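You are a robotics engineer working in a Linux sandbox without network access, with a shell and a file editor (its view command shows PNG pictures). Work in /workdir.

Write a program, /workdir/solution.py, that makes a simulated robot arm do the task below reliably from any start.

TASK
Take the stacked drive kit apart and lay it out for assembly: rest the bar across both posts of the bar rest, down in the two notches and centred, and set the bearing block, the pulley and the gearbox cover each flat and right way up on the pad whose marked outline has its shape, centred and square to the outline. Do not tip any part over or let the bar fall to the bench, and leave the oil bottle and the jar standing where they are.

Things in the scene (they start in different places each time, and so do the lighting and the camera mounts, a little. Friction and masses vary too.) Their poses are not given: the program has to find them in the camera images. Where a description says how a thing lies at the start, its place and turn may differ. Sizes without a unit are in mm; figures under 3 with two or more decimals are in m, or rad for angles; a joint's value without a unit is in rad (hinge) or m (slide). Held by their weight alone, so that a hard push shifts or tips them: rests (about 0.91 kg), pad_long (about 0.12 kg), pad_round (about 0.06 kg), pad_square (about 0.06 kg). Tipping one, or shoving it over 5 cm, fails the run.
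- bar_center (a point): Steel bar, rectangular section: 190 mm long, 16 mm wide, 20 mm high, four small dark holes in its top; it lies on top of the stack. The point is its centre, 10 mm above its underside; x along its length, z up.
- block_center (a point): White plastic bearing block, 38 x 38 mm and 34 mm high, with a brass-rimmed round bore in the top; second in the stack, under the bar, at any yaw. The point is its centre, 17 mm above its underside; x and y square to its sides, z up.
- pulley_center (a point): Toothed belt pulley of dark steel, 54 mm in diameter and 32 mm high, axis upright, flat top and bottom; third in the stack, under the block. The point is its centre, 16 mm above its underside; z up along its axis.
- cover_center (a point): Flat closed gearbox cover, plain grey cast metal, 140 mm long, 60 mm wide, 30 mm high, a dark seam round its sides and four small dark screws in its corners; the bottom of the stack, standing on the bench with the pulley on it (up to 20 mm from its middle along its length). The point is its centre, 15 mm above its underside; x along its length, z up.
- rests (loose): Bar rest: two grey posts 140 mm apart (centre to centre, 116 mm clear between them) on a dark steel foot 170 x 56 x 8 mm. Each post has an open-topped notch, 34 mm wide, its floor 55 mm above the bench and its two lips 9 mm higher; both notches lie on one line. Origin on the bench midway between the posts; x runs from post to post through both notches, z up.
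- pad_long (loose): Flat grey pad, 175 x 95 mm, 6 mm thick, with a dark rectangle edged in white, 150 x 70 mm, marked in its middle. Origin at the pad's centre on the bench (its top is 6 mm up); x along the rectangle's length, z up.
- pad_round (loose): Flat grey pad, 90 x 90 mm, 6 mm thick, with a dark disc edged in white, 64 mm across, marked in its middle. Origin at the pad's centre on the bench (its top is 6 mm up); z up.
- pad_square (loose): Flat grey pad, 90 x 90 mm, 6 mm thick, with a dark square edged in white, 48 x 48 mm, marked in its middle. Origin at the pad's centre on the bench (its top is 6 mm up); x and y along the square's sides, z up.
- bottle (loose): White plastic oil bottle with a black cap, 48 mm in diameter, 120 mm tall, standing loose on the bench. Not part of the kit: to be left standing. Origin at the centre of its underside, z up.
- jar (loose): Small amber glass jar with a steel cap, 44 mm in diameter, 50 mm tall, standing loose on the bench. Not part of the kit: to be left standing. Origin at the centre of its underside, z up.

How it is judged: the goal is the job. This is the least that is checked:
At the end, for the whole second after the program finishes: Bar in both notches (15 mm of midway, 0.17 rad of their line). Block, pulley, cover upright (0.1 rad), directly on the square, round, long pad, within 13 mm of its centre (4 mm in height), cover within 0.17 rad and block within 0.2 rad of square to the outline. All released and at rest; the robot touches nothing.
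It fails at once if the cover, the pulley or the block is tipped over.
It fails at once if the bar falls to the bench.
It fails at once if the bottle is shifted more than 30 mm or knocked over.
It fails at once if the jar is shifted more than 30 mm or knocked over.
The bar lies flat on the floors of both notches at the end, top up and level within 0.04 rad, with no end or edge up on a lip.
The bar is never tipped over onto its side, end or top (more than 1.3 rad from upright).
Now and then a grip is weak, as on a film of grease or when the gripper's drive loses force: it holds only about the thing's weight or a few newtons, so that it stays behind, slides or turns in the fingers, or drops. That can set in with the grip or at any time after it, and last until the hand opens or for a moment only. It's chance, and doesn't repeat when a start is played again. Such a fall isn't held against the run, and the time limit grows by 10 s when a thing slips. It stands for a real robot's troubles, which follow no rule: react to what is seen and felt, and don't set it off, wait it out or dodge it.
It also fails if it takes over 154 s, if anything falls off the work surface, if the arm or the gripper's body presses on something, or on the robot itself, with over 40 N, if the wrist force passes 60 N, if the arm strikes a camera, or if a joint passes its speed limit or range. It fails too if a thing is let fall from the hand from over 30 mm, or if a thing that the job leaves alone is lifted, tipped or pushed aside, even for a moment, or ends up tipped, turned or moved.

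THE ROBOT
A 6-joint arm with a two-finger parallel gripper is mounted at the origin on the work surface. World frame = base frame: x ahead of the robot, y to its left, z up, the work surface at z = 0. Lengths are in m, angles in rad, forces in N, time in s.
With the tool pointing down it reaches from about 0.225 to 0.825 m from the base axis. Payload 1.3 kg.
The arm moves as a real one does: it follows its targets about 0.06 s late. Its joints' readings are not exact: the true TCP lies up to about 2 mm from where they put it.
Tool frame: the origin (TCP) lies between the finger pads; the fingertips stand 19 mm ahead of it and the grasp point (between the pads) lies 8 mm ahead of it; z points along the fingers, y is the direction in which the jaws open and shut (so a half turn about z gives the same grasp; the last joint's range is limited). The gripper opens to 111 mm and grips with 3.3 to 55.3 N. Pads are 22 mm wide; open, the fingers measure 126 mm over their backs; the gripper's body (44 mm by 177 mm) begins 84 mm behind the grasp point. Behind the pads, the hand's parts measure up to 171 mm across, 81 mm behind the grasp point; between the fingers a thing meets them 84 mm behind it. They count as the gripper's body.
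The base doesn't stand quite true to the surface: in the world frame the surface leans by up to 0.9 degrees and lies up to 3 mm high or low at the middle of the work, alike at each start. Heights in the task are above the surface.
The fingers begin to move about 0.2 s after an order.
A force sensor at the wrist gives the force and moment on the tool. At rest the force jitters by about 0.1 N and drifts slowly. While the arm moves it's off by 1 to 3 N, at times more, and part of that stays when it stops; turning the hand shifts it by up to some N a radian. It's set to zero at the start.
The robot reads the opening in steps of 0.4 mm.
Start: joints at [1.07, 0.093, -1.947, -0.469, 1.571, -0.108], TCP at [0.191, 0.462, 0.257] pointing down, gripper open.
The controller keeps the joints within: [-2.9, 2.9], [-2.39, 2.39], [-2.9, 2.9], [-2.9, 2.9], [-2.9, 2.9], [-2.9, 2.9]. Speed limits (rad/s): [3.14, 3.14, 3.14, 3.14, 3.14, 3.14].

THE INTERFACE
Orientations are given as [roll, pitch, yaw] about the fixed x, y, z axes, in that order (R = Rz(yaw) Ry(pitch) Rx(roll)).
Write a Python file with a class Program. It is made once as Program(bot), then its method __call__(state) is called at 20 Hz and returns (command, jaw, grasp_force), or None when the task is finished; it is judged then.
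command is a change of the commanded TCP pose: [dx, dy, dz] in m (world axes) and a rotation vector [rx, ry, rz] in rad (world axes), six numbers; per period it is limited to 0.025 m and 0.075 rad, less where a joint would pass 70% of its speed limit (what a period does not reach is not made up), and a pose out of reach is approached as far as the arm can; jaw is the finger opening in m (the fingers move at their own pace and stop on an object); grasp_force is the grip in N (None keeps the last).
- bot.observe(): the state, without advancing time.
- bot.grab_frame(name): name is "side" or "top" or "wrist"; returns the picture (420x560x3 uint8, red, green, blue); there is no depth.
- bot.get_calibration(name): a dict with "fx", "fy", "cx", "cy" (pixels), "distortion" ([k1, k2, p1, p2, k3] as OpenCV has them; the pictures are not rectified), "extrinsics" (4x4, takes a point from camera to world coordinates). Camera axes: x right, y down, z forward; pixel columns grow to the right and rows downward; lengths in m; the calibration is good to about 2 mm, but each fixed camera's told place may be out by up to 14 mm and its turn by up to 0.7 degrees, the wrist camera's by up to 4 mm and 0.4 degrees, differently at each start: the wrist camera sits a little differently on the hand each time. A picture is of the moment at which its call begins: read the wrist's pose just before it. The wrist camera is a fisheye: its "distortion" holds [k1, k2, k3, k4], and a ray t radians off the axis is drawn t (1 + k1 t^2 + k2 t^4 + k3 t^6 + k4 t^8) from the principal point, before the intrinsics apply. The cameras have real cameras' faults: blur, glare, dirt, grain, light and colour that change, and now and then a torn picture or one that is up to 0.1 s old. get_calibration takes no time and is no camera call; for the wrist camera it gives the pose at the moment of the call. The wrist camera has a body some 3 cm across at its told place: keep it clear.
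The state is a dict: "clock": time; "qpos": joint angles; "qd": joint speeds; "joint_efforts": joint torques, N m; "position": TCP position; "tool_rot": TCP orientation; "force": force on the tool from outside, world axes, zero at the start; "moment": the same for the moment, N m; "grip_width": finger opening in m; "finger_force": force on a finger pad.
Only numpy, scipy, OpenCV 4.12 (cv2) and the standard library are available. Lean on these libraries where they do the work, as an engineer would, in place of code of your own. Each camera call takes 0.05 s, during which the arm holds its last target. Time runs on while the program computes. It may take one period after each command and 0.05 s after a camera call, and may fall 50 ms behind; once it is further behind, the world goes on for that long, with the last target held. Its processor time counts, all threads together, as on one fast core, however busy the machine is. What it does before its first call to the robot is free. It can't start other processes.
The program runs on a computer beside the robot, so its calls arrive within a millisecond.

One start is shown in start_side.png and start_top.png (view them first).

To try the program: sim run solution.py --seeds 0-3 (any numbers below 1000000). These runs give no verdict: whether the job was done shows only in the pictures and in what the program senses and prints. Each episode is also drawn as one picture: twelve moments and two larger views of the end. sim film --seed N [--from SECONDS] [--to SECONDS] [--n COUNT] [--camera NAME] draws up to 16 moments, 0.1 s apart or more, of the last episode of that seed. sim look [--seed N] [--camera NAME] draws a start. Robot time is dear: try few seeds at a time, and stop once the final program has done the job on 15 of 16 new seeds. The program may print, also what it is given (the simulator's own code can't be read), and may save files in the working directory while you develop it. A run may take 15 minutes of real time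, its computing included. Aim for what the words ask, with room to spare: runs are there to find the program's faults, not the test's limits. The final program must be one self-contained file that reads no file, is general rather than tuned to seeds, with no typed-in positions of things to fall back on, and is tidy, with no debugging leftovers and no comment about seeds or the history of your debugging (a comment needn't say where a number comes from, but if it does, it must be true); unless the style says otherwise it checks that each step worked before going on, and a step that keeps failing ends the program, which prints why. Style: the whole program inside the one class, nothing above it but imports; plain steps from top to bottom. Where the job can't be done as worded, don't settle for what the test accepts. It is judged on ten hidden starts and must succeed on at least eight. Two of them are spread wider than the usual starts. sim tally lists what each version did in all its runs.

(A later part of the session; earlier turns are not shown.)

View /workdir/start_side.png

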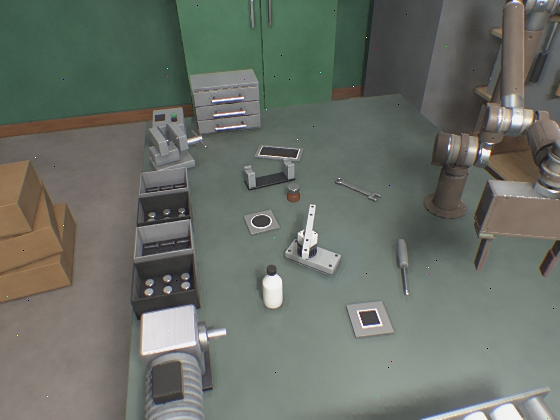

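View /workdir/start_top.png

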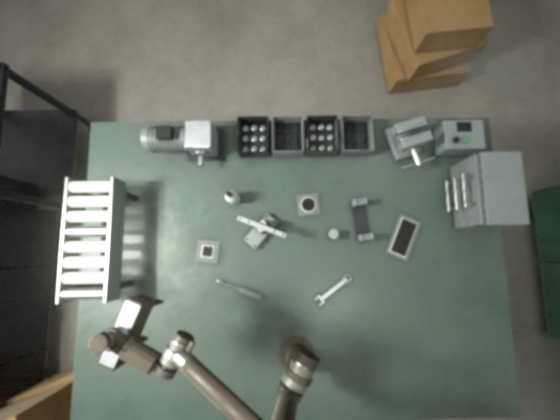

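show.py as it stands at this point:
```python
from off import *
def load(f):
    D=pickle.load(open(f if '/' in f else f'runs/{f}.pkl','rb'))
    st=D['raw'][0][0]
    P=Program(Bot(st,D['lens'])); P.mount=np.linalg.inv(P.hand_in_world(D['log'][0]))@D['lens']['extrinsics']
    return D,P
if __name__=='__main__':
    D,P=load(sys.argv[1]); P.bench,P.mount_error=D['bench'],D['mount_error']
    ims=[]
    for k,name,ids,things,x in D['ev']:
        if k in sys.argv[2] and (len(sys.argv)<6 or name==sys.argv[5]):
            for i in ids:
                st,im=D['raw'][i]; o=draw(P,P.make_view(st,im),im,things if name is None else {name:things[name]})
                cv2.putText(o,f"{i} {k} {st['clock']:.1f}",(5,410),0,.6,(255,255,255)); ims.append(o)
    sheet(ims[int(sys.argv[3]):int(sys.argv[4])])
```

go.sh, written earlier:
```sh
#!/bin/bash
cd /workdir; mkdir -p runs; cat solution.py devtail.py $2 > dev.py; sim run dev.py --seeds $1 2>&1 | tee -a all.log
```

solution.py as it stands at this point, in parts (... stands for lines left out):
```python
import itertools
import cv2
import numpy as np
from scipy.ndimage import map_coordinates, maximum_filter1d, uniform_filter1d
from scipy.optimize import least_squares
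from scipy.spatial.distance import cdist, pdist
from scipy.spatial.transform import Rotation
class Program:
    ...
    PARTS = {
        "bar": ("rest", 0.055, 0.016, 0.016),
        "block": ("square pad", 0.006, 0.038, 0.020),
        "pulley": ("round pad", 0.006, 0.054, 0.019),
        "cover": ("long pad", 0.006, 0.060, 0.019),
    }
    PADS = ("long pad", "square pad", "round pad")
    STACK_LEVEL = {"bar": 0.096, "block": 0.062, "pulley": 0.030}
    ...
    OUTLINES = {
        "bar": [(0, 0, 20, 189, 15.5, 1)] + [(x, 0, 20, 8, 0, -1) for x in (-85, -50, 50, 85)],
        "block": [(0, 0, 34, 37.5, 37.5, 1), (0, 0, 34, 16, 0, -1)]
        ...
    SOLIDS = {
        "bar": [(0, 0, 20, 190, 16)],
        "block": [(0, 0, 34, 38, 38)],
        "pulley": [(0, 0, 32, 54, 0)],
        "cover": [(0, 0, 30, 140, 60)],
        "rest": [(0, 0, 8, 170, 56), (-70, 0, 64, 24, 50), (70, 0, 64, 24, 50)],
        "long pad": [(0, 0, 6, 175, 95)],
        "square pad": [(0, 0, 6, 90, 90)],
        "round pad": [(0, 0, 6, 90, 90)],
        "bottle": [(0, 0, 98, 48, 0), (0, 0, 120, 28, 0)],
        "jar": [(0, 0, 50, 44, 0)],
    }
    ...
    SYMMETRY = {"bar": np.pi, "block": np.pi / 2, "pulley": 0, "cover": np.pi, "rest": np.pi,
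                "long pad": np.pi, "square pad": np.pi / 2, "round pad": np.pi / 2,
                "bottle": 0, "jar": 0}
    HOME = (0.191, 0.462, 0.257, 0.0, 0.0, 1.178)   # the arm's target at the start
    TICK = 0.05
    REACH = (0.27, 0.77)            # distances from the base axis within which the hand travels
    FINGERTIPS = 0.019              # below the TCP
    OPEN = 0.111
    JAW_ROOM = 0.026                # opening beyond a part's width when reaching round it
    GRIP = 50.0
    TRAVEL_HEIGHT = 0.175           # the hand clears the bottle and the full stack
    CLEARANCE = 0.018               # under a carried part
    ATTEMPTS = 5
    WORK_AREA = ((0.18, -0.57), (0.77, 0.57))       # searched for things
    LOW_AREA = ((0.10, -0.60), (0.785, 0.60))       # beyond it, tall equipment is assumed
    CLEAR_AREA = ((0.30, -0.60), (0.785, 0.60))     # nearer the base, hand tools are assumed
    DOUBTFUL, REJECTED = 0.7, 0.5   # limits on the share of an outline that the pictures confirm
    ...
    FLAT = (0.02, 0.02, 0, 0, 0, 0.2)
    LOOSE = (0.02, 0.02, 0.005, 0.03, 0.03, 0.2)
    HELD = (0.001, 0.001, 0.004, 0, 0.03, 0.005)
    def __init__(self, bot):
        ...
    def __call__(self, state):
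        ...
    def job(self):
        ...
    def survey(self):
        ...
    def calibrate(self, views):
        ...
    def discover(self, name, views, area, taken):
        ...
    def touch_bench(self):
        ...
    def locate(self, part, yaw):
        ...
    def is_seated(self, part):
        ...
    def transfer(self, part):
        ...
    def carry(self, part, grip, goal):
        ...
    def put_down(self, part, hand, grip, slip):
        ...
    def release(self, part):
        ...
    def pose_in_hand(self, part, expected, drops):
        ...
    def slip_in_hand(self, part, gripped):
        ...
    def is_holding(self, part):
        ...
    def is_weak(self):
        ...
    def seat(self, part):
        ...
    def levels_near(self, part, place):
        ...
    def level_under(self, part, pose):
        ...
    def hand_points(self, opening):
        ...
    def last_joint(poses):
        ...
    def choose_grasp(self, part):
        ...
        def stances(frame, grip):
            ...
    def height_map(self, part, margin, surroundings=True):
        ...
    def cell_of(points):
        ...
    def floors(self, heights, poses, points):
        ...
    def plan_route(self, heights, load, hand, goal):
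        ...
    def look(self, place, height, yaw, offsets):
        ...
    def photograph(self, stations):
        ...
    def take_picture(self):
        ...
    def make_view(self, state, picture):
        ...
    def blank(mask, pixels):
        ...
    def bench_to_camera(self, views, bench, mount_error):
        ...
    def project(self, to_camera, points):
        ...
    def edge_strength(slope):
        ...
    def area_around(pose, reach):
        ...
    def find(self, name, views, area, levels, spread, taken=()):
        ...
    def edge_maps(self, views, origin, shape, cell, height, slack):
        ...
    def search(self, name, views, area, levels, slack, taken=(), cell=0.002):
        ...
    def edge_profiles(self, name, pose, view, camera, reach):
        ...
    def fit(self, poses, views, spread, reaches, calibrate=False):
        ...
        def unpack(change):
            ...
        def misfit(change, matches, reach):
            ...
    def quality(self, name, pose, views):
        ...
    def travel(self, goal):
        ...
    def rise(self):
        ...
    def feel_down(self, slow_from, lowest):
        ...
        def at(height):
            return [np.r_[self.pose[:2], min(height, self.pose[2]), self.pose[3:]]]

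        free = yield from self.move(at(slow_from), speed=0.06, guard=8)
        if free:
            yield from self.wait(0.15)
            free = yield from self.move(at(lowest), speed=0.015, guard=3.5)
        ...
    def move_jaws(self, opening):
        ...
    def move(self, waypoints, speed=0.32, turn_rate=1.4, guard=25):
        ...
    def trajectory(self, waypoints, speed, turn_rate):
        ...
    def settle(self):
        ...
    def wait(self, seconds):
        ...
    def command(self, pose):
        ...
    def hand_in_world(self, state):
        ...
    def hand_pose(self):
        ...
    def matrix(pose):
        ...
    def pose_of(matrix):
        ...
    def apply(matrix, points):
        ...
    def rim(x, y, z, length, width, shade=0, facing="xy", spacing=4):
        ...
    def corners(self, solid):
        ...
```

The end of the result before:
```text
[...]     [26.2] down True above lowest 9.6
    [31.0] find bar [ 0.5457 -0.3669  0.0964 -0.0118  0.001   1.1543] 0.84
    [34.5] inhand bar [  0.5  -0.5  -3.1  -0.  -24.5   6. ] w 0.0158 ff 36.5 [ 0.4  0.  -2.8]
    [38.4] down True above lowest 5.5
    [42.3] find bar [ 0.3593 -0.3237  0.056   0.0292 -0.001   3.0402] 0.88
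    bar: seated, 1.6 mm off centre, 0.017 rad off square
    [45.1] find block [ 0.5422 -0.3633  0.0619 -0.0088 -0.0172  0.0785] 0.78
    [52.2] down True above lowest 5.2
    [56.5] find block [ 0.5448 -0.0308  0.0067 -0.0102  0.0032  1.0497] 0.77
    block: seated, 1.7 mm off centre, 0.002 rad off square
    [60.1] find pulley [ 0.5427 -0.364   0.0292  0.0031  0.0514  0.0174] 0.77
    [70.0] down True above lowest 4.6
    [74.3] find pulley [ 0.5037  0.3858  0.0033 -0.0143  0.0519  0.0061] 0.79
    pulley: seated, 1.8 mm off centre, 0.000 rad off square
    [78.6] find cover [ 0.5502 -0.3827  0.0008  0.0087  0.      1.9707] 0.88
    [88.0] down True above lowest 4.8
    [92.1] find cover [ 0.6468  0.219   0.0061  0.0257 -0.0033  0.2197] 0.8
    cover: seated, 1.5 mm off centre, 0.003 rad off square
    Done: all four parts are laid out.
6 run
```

```bash
cd /workdir; cat > peaks.py <<'E'
from show import *
for f in sys.argv[1:]:
    D,P=load(f); P.bench=D['bench']; last=-9
    for l in D['log']:
        if np.linalg.norm(l['force'])>8 and l['clock']>last+1:
            last=l['clock']; print(f,'%.2f'%last,l['tag'],l['pose'].round(3),l['force'].round(1),'w %.1f ff %.1f'%(l['grip_width']*1000,l['finger_force']))
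E
python3 peaks.py 0384f2ee 0302010e 038a5ca8; ls pics | grep film | tail -8; python3 -c "
import cv2,glob,numpy as np
ims=[cv2.imread(glob.glob(f'pics/film_*_{s}.png')[0])[675:] for s in range(9,15)]
ims=[np.hstack([i[:,150:450],cv2.resize(i[130:355,750:1050],None,fx=2,fy=2,interpolation=2)]) for i in ims]
cv2.imwrite('m.png',np.vstack([np.hstack(ims[i:i+2]) for i in (0,2,4)]))"
```

View /workdir/m.png

```text
0384f2ee 25.03 down [ 0.45  -0.02   0.018  0.     0.    -1.111] [-8.8  2.2 15.2] w 20.1 ff 8.6
0302010e 24.17 down [ 0.35   0.26   0.016  0.     0.    -1.111] [-6.  -2.9 13. ] w 20.1 ff 6.8
038a5ca8 27.65 down [ 0.37   0.38   0.015  0.     0.    -1.111] [-5.4 -6.1 18. ] w 20.1 ff 10.0
film_3_1.png
film_3_2.png
film_4_1.png
film_5_2.png
film_9_2.png
film_9_3.png
film_9_4.png
film_9_5.png
```

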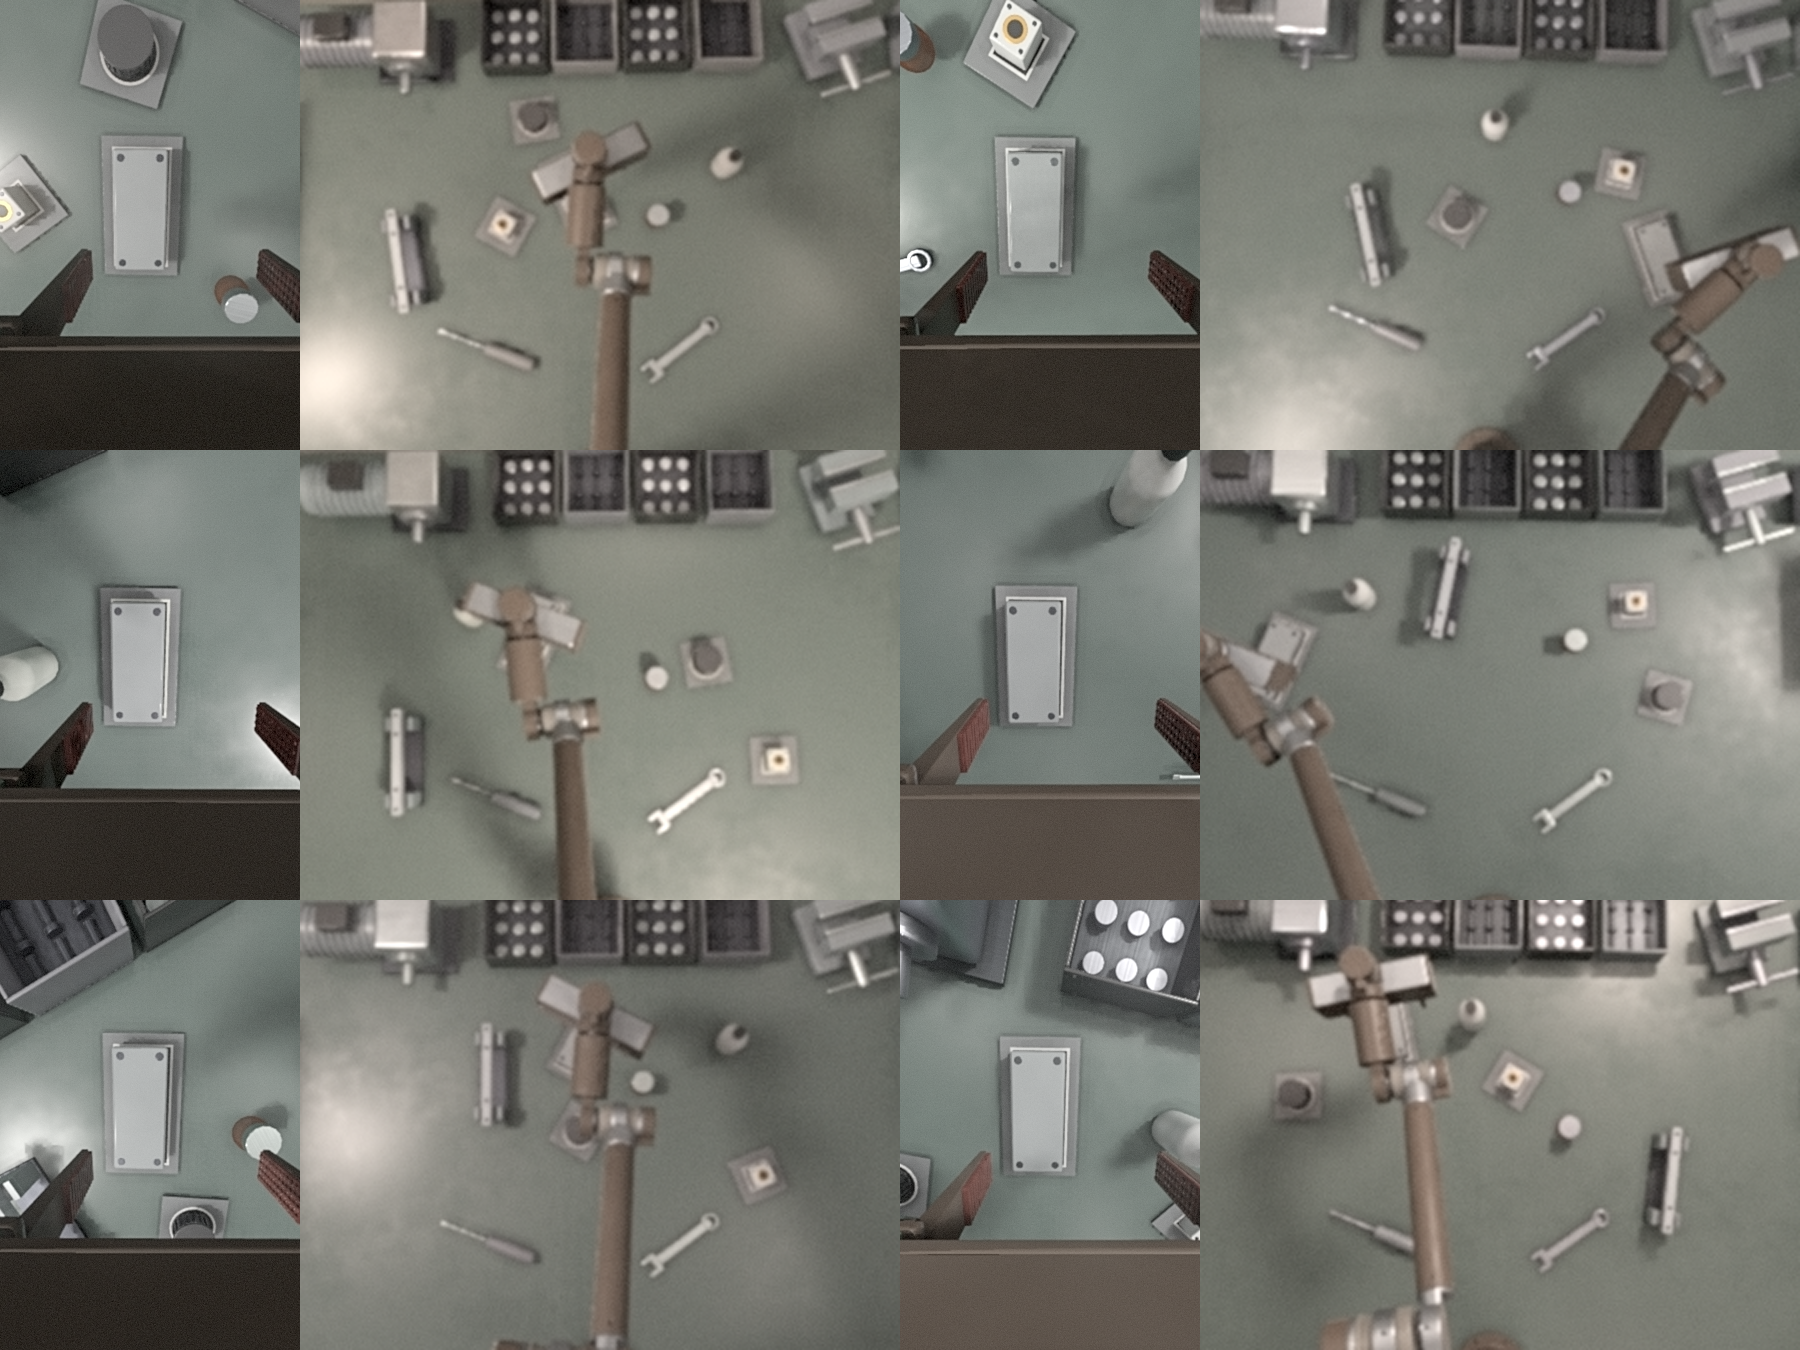

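```bash
cd /workdir; sed -i 's/speed=0.015, guard=3.5/speed=0.012, guard=3.5/' solution.py; cat > t_drop.py <<'E'
B2=Program
class Program(B2):
    PLANS=PLANS_HERE
    def carry(s,part,grip,goal):
        if not hasattr(s,'plan'):
            s.plan=dict(s.PLANS[int(s.raw[0][1].sum())%len(s.PLANS)]); s.note('PLAN',s.plan)
        f=s.plan.pop(part,None)
        g=super().carry(part,grip,goal); p0=s.pose.copy(); n=None
        try:
            while True:
                c,j,F=next(g)
                if f is not None and n is None and np.hypot(*(s.pose-p0)[:2])>=f*np.hypot(*(goal-p0)[:2]): n=0; s.note('LOOSEN',part,s.pose.round(3))
                if n is not None:
                    n+=1
                    if n<=4: j=s.PARTS[part][2]+.003
                yield c,j,F
        except StopIteration as e: return e.value
E
sed 's/PLANS_HERE/[{"block":.4,"pulley":.5,"cover":.7},{"bar":.45,"block":.05,"cover":.3},{"pulley":.05,"block":.7,"bar":.75}]/' t_drop.py > t_drop1.py; ./go.sh 15-18 t_drop1.py | grep -v "down True"
```

```text
seed 15: ran (72.44 s, 4.49 s of it while the program computed)
  peaks (forces smoothed over 0.04 s; joint_speed as a share of its limit): {'wrist_N': 11.46, 'joint_speed': 0.48}
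  printed:
    [23.3] bench [ 0.0002  0.0092 -0.005 ] mount [ 0.0014  0.0014  0.0003  0.0082  0.0097 -0.0135] bar 0.74 rest 0.83 jar 0.87 bottle 0.65 bottle 0.86 cover 0.78
    FILE runs/03af6441.pkl
    [32.0] find bar [ 0.681  -0.0142  0.0959 -0.0143  0.0033  0.2509] 0.86
    [35.5] PLAN {'bar': 0.45, 'block': 0.05, 'cover': 0.3}
    [37.5] LOOSEN bar [0.575 0.202 0.048 0.    0.    0.26 ]
    [37.7] WEAK ONSET carry 0.0
    bar: the grip gave way as it was carried
    [41.9] find bar [ 0.5498  0.2357  0.0064 -0.0512  0.0022  0.1844] 0.9
    bar: not seated, 246.3 mm off centre, 0.085 rad off square
    [47.8] inhand bar [  0.4  -0.7  -4.3  -0.  -15.8   3.9] w 0.0158 ff 49.9 [ 0.3 -0.5 -1.6]
    [53.0] find bar [ 0.3749  0.4114  0.0551 -0.0059  0.0064  0.2776] 0.9
    bar: seated, 0.5 mm off centre, 0.009 rad off square
    [56.6] find block [ 0.6768 -0.0144  0.0621 -0.0238  0.0069  0.9941] 0.82
    [60.5] LOOSEN block [ 0.662 -0.013  0.108  0.     0.    -0.614]
    [60.8] WEAK ONSET carry 0.0
    block: the grip gave way as it was carried
    [61.5] inhand block [ -0.6  -0.  -18.   -0.   -0.   -0. ] w 0.0004 ff 0.0 [ 0.4 -0.7  0. ]
    [64.3] down False above lowest 0.5
    [68.5] find block [ 0.5386 -0.0735  0.0199 -0.0027  0.0124  0.0008] 0.24
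    [71.0] find block [ 0.571   0.0591  0.0006  0.0125 -0.0527  0.5359] 0.3
    Stopped at 71.0 s: cannot find the block lying right way up.
seed 16: ran (124.47 s, 3.37 s of it while the program computed)
  peaks (forces smoothed over 0.04 s; joint_speed as a share of its limit): {'wrist_N': 11.71, 'joint_speed': 0.47}
  printed:
    [21.9] bench [ 0.0006  0.0105 -0.0024] mount [-0.0007 -0.0014  0.0004  0.0048  0.0047 -0.0152] bar 0.81 rest 0.79 jar 0.84 bottle 0.60 bottle 0.85 cover 0.88
    FILE runs/04254018.pkl
    [30.0] find bar [ 0.4178  0.3772  0.0952  0.0079 -0.0023  2.6404] 0.86
    [33.5] PLAN {'block': 0.4, 'pulley': 0.5, 'cover': 0.7}
    [37.2] inhand bar [  0.5  -0.5  -3.7  -0.  -26.8   4.9] w 0.0158 ff 49.9 [-1.4  0.5 -3.1]
    [42.1] find bar [ 0.5045  0.0037  0.0553  0.0127 -0.0023  3.0206] 0.9
    bar: seated, 1.8 mm off centre, 0.009 rad off square
    [45.4] find block [0.4135 0.3718 0.0605 0.0132 0.0035 0.3294] 0.88
    [50.0] LOOSEN block [0.481 0.232 0.046 0.    0.    0.297]
    [50.2] WEAK ONSET carry 0.0
    block: the grip gave way as it was carried
    [50.8] inhand block [  0.7  -0.7 -19.8  -0.   30.4  -1.5] w 0.0374 ff 49.4 [-2.6  0.2  5.2]
    [56.3] find block [ 0.5223  0.2103  0.0002 -0.007   0.0062  0.226 ] 0.9
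    block: not seated, 187.0 mm off centre, 0.015 rad off square
    [67.5] find block [ 0.6661  0.0907  0.0064 -0.0018  0.0099  0.2477] 0.86
    block: seated, 1.8 mm off centre, 0.007 rad off square
    [70.9] find pulley [ 0.414   0.3713  0.0287 -0.017   0.0501  0.0098] 0.76
    [76.3] LOOSEN pulley [ 0.362  0.034  0.045  0.     0.    -0.147]
    [76.5] WEAK ONSET carry 0.0
    pulley: the grip gave way as it was carried
    [76.9] inhand pulley [  0.9  -0.2 -24.    0.   32.6   0.1] w 0.0510 ff 50.0 [-1.5  0.5 -1. ]
    [77.4] WEAK ONSET down 4.9
    [81.6] find pulley [ 0.3715 -0.0098  0.0005 -0.0124  0.0049  0.004 ] 0.59
    [84.1] find pulley [ 0.3714 -0.01    0.0002 -0.0164  0.0118  0.013 ] 0.61
    pulley: not seated, 290.2 mm off centre, 0.000 rad off square
    [96.5] find pulley [ 0.3835 -0.2994  0.0087 -0.0143  0.0418 -0.0171] 0.82
    pulley: seated, 1.8 mm off centre, 0.000 rad off square
    [100.6] find cover [ 0.4156  0.3668 -0.0002  0.0075 -0.0019  1.837 ] 0.86
    [105.1] LOOSEN cover [ 0.535  0.451  0.045  0.     0.    -0.528]
    [105.4] WEAK ONSET carry 0.0
    cover: the grip gave way as it was carried
    [106.2] inhand cover [ -0.4   1.4 -23.6   0.1  30.1   8.4] w 0.0004 ff 2.8 [-3.3 -0.7  4.9]
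    [111.9] find cover [ 0.5385  0.4168 -0.0014 -0.006  -0.0052  2.8241] 0.88
    cover: not seated, 124.7 mm off centre, 0.673 rad off square
    [123.0] find cover [ 0.6179  0.3212  0.0049  0.0277 -0.0083  0.3628] 0.86
    cover: seated, 1.4 mm off centre, 0.004 rad off square
    Done: all four parts are laid out.
seed 17: ran (60.71 s, 3.11 s of it while the program computed)
  peaks (forces smoothed over 0.04 s; joint_speed as a share of its limit): {'wrist_N': 5.5, 'joint_speed': 0.43}
  printed:
    [20.7] bench [ 0.0008  0.0098 -0.0042] mount [-0.0006  0.0019  0.0009  0.0009  0.0045 -0.0174] bar 0.91 rest 0.79 jar 0.91 bottle 0.63 bottle 0.83 cover 0.85
    FILE runs/03044dd2.pkl
    [29.5] find bar [ 0.5875  0.3859  0.0952 -0.0042  0.006   0.8438] 0.85
    [33.2] PLAN {'block': 0.4, 'pulley': 0.5, 'cover': 0.7}
    [43.2] find bar [ 0.3186 -0.3429  0.0561  0.0067  0.0014  2.9595] 0.87
    bar: seated, 1.8 mm off centre, 0.007 rad off square
    [48.1] find block [ 0.5896  0.3847  0.0605  0.0046 -0.0139  0.6326] 0.88
    [52.3] LOOSEN block [0.523 0.399 0.104 0.    0.    0.416]
    [52.6] WEAK ONSET carry 0.0
    block: the grip gave way as it was carried
    [56.8] find block [0.5014 0.4127 0.0023 0.0047 0.0245 1.1598] 0.35
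    [59.2] find block [ 0.601   0.3461 -0.0032 -0.0292 -0.0312  0.6368] 0.46
    Stopped at 59.2 s: cannot find the block lying right way up.
seed 18: ran (28.01 s, 3.61 s of it while the program computed)
  peaks (forces smoothed over 0.04 s; joint_speed as a share of its limit): {'wrist_N': 17.53, 'joint_speed': 0.41}
  printed:
    [21.9] bench [ 0.0004  0.01   -0.0059] mount [-0.0023 -0.0013 -0.0002  0.0034  0.0067 -0.0164] bar 0.88 rest 0.81 jar 0.93 bottle 0.60 bottle 0.84 cover 0.83
    FILE runs/0329f0f2.pkl
    Stopped at 26.7 s: the hand caught on something as it rose.
seed 15 drawn, picture: /workdir/pics/film_23_15.png
seed 16 drawn, picture: /workdir/pics/film_23_16.png
seed 17 drawn, picture: /workdir/pics/film_23_17.png
seed 18 drawn, picture: /workdir/pics/film_23_18.png
4 run
```

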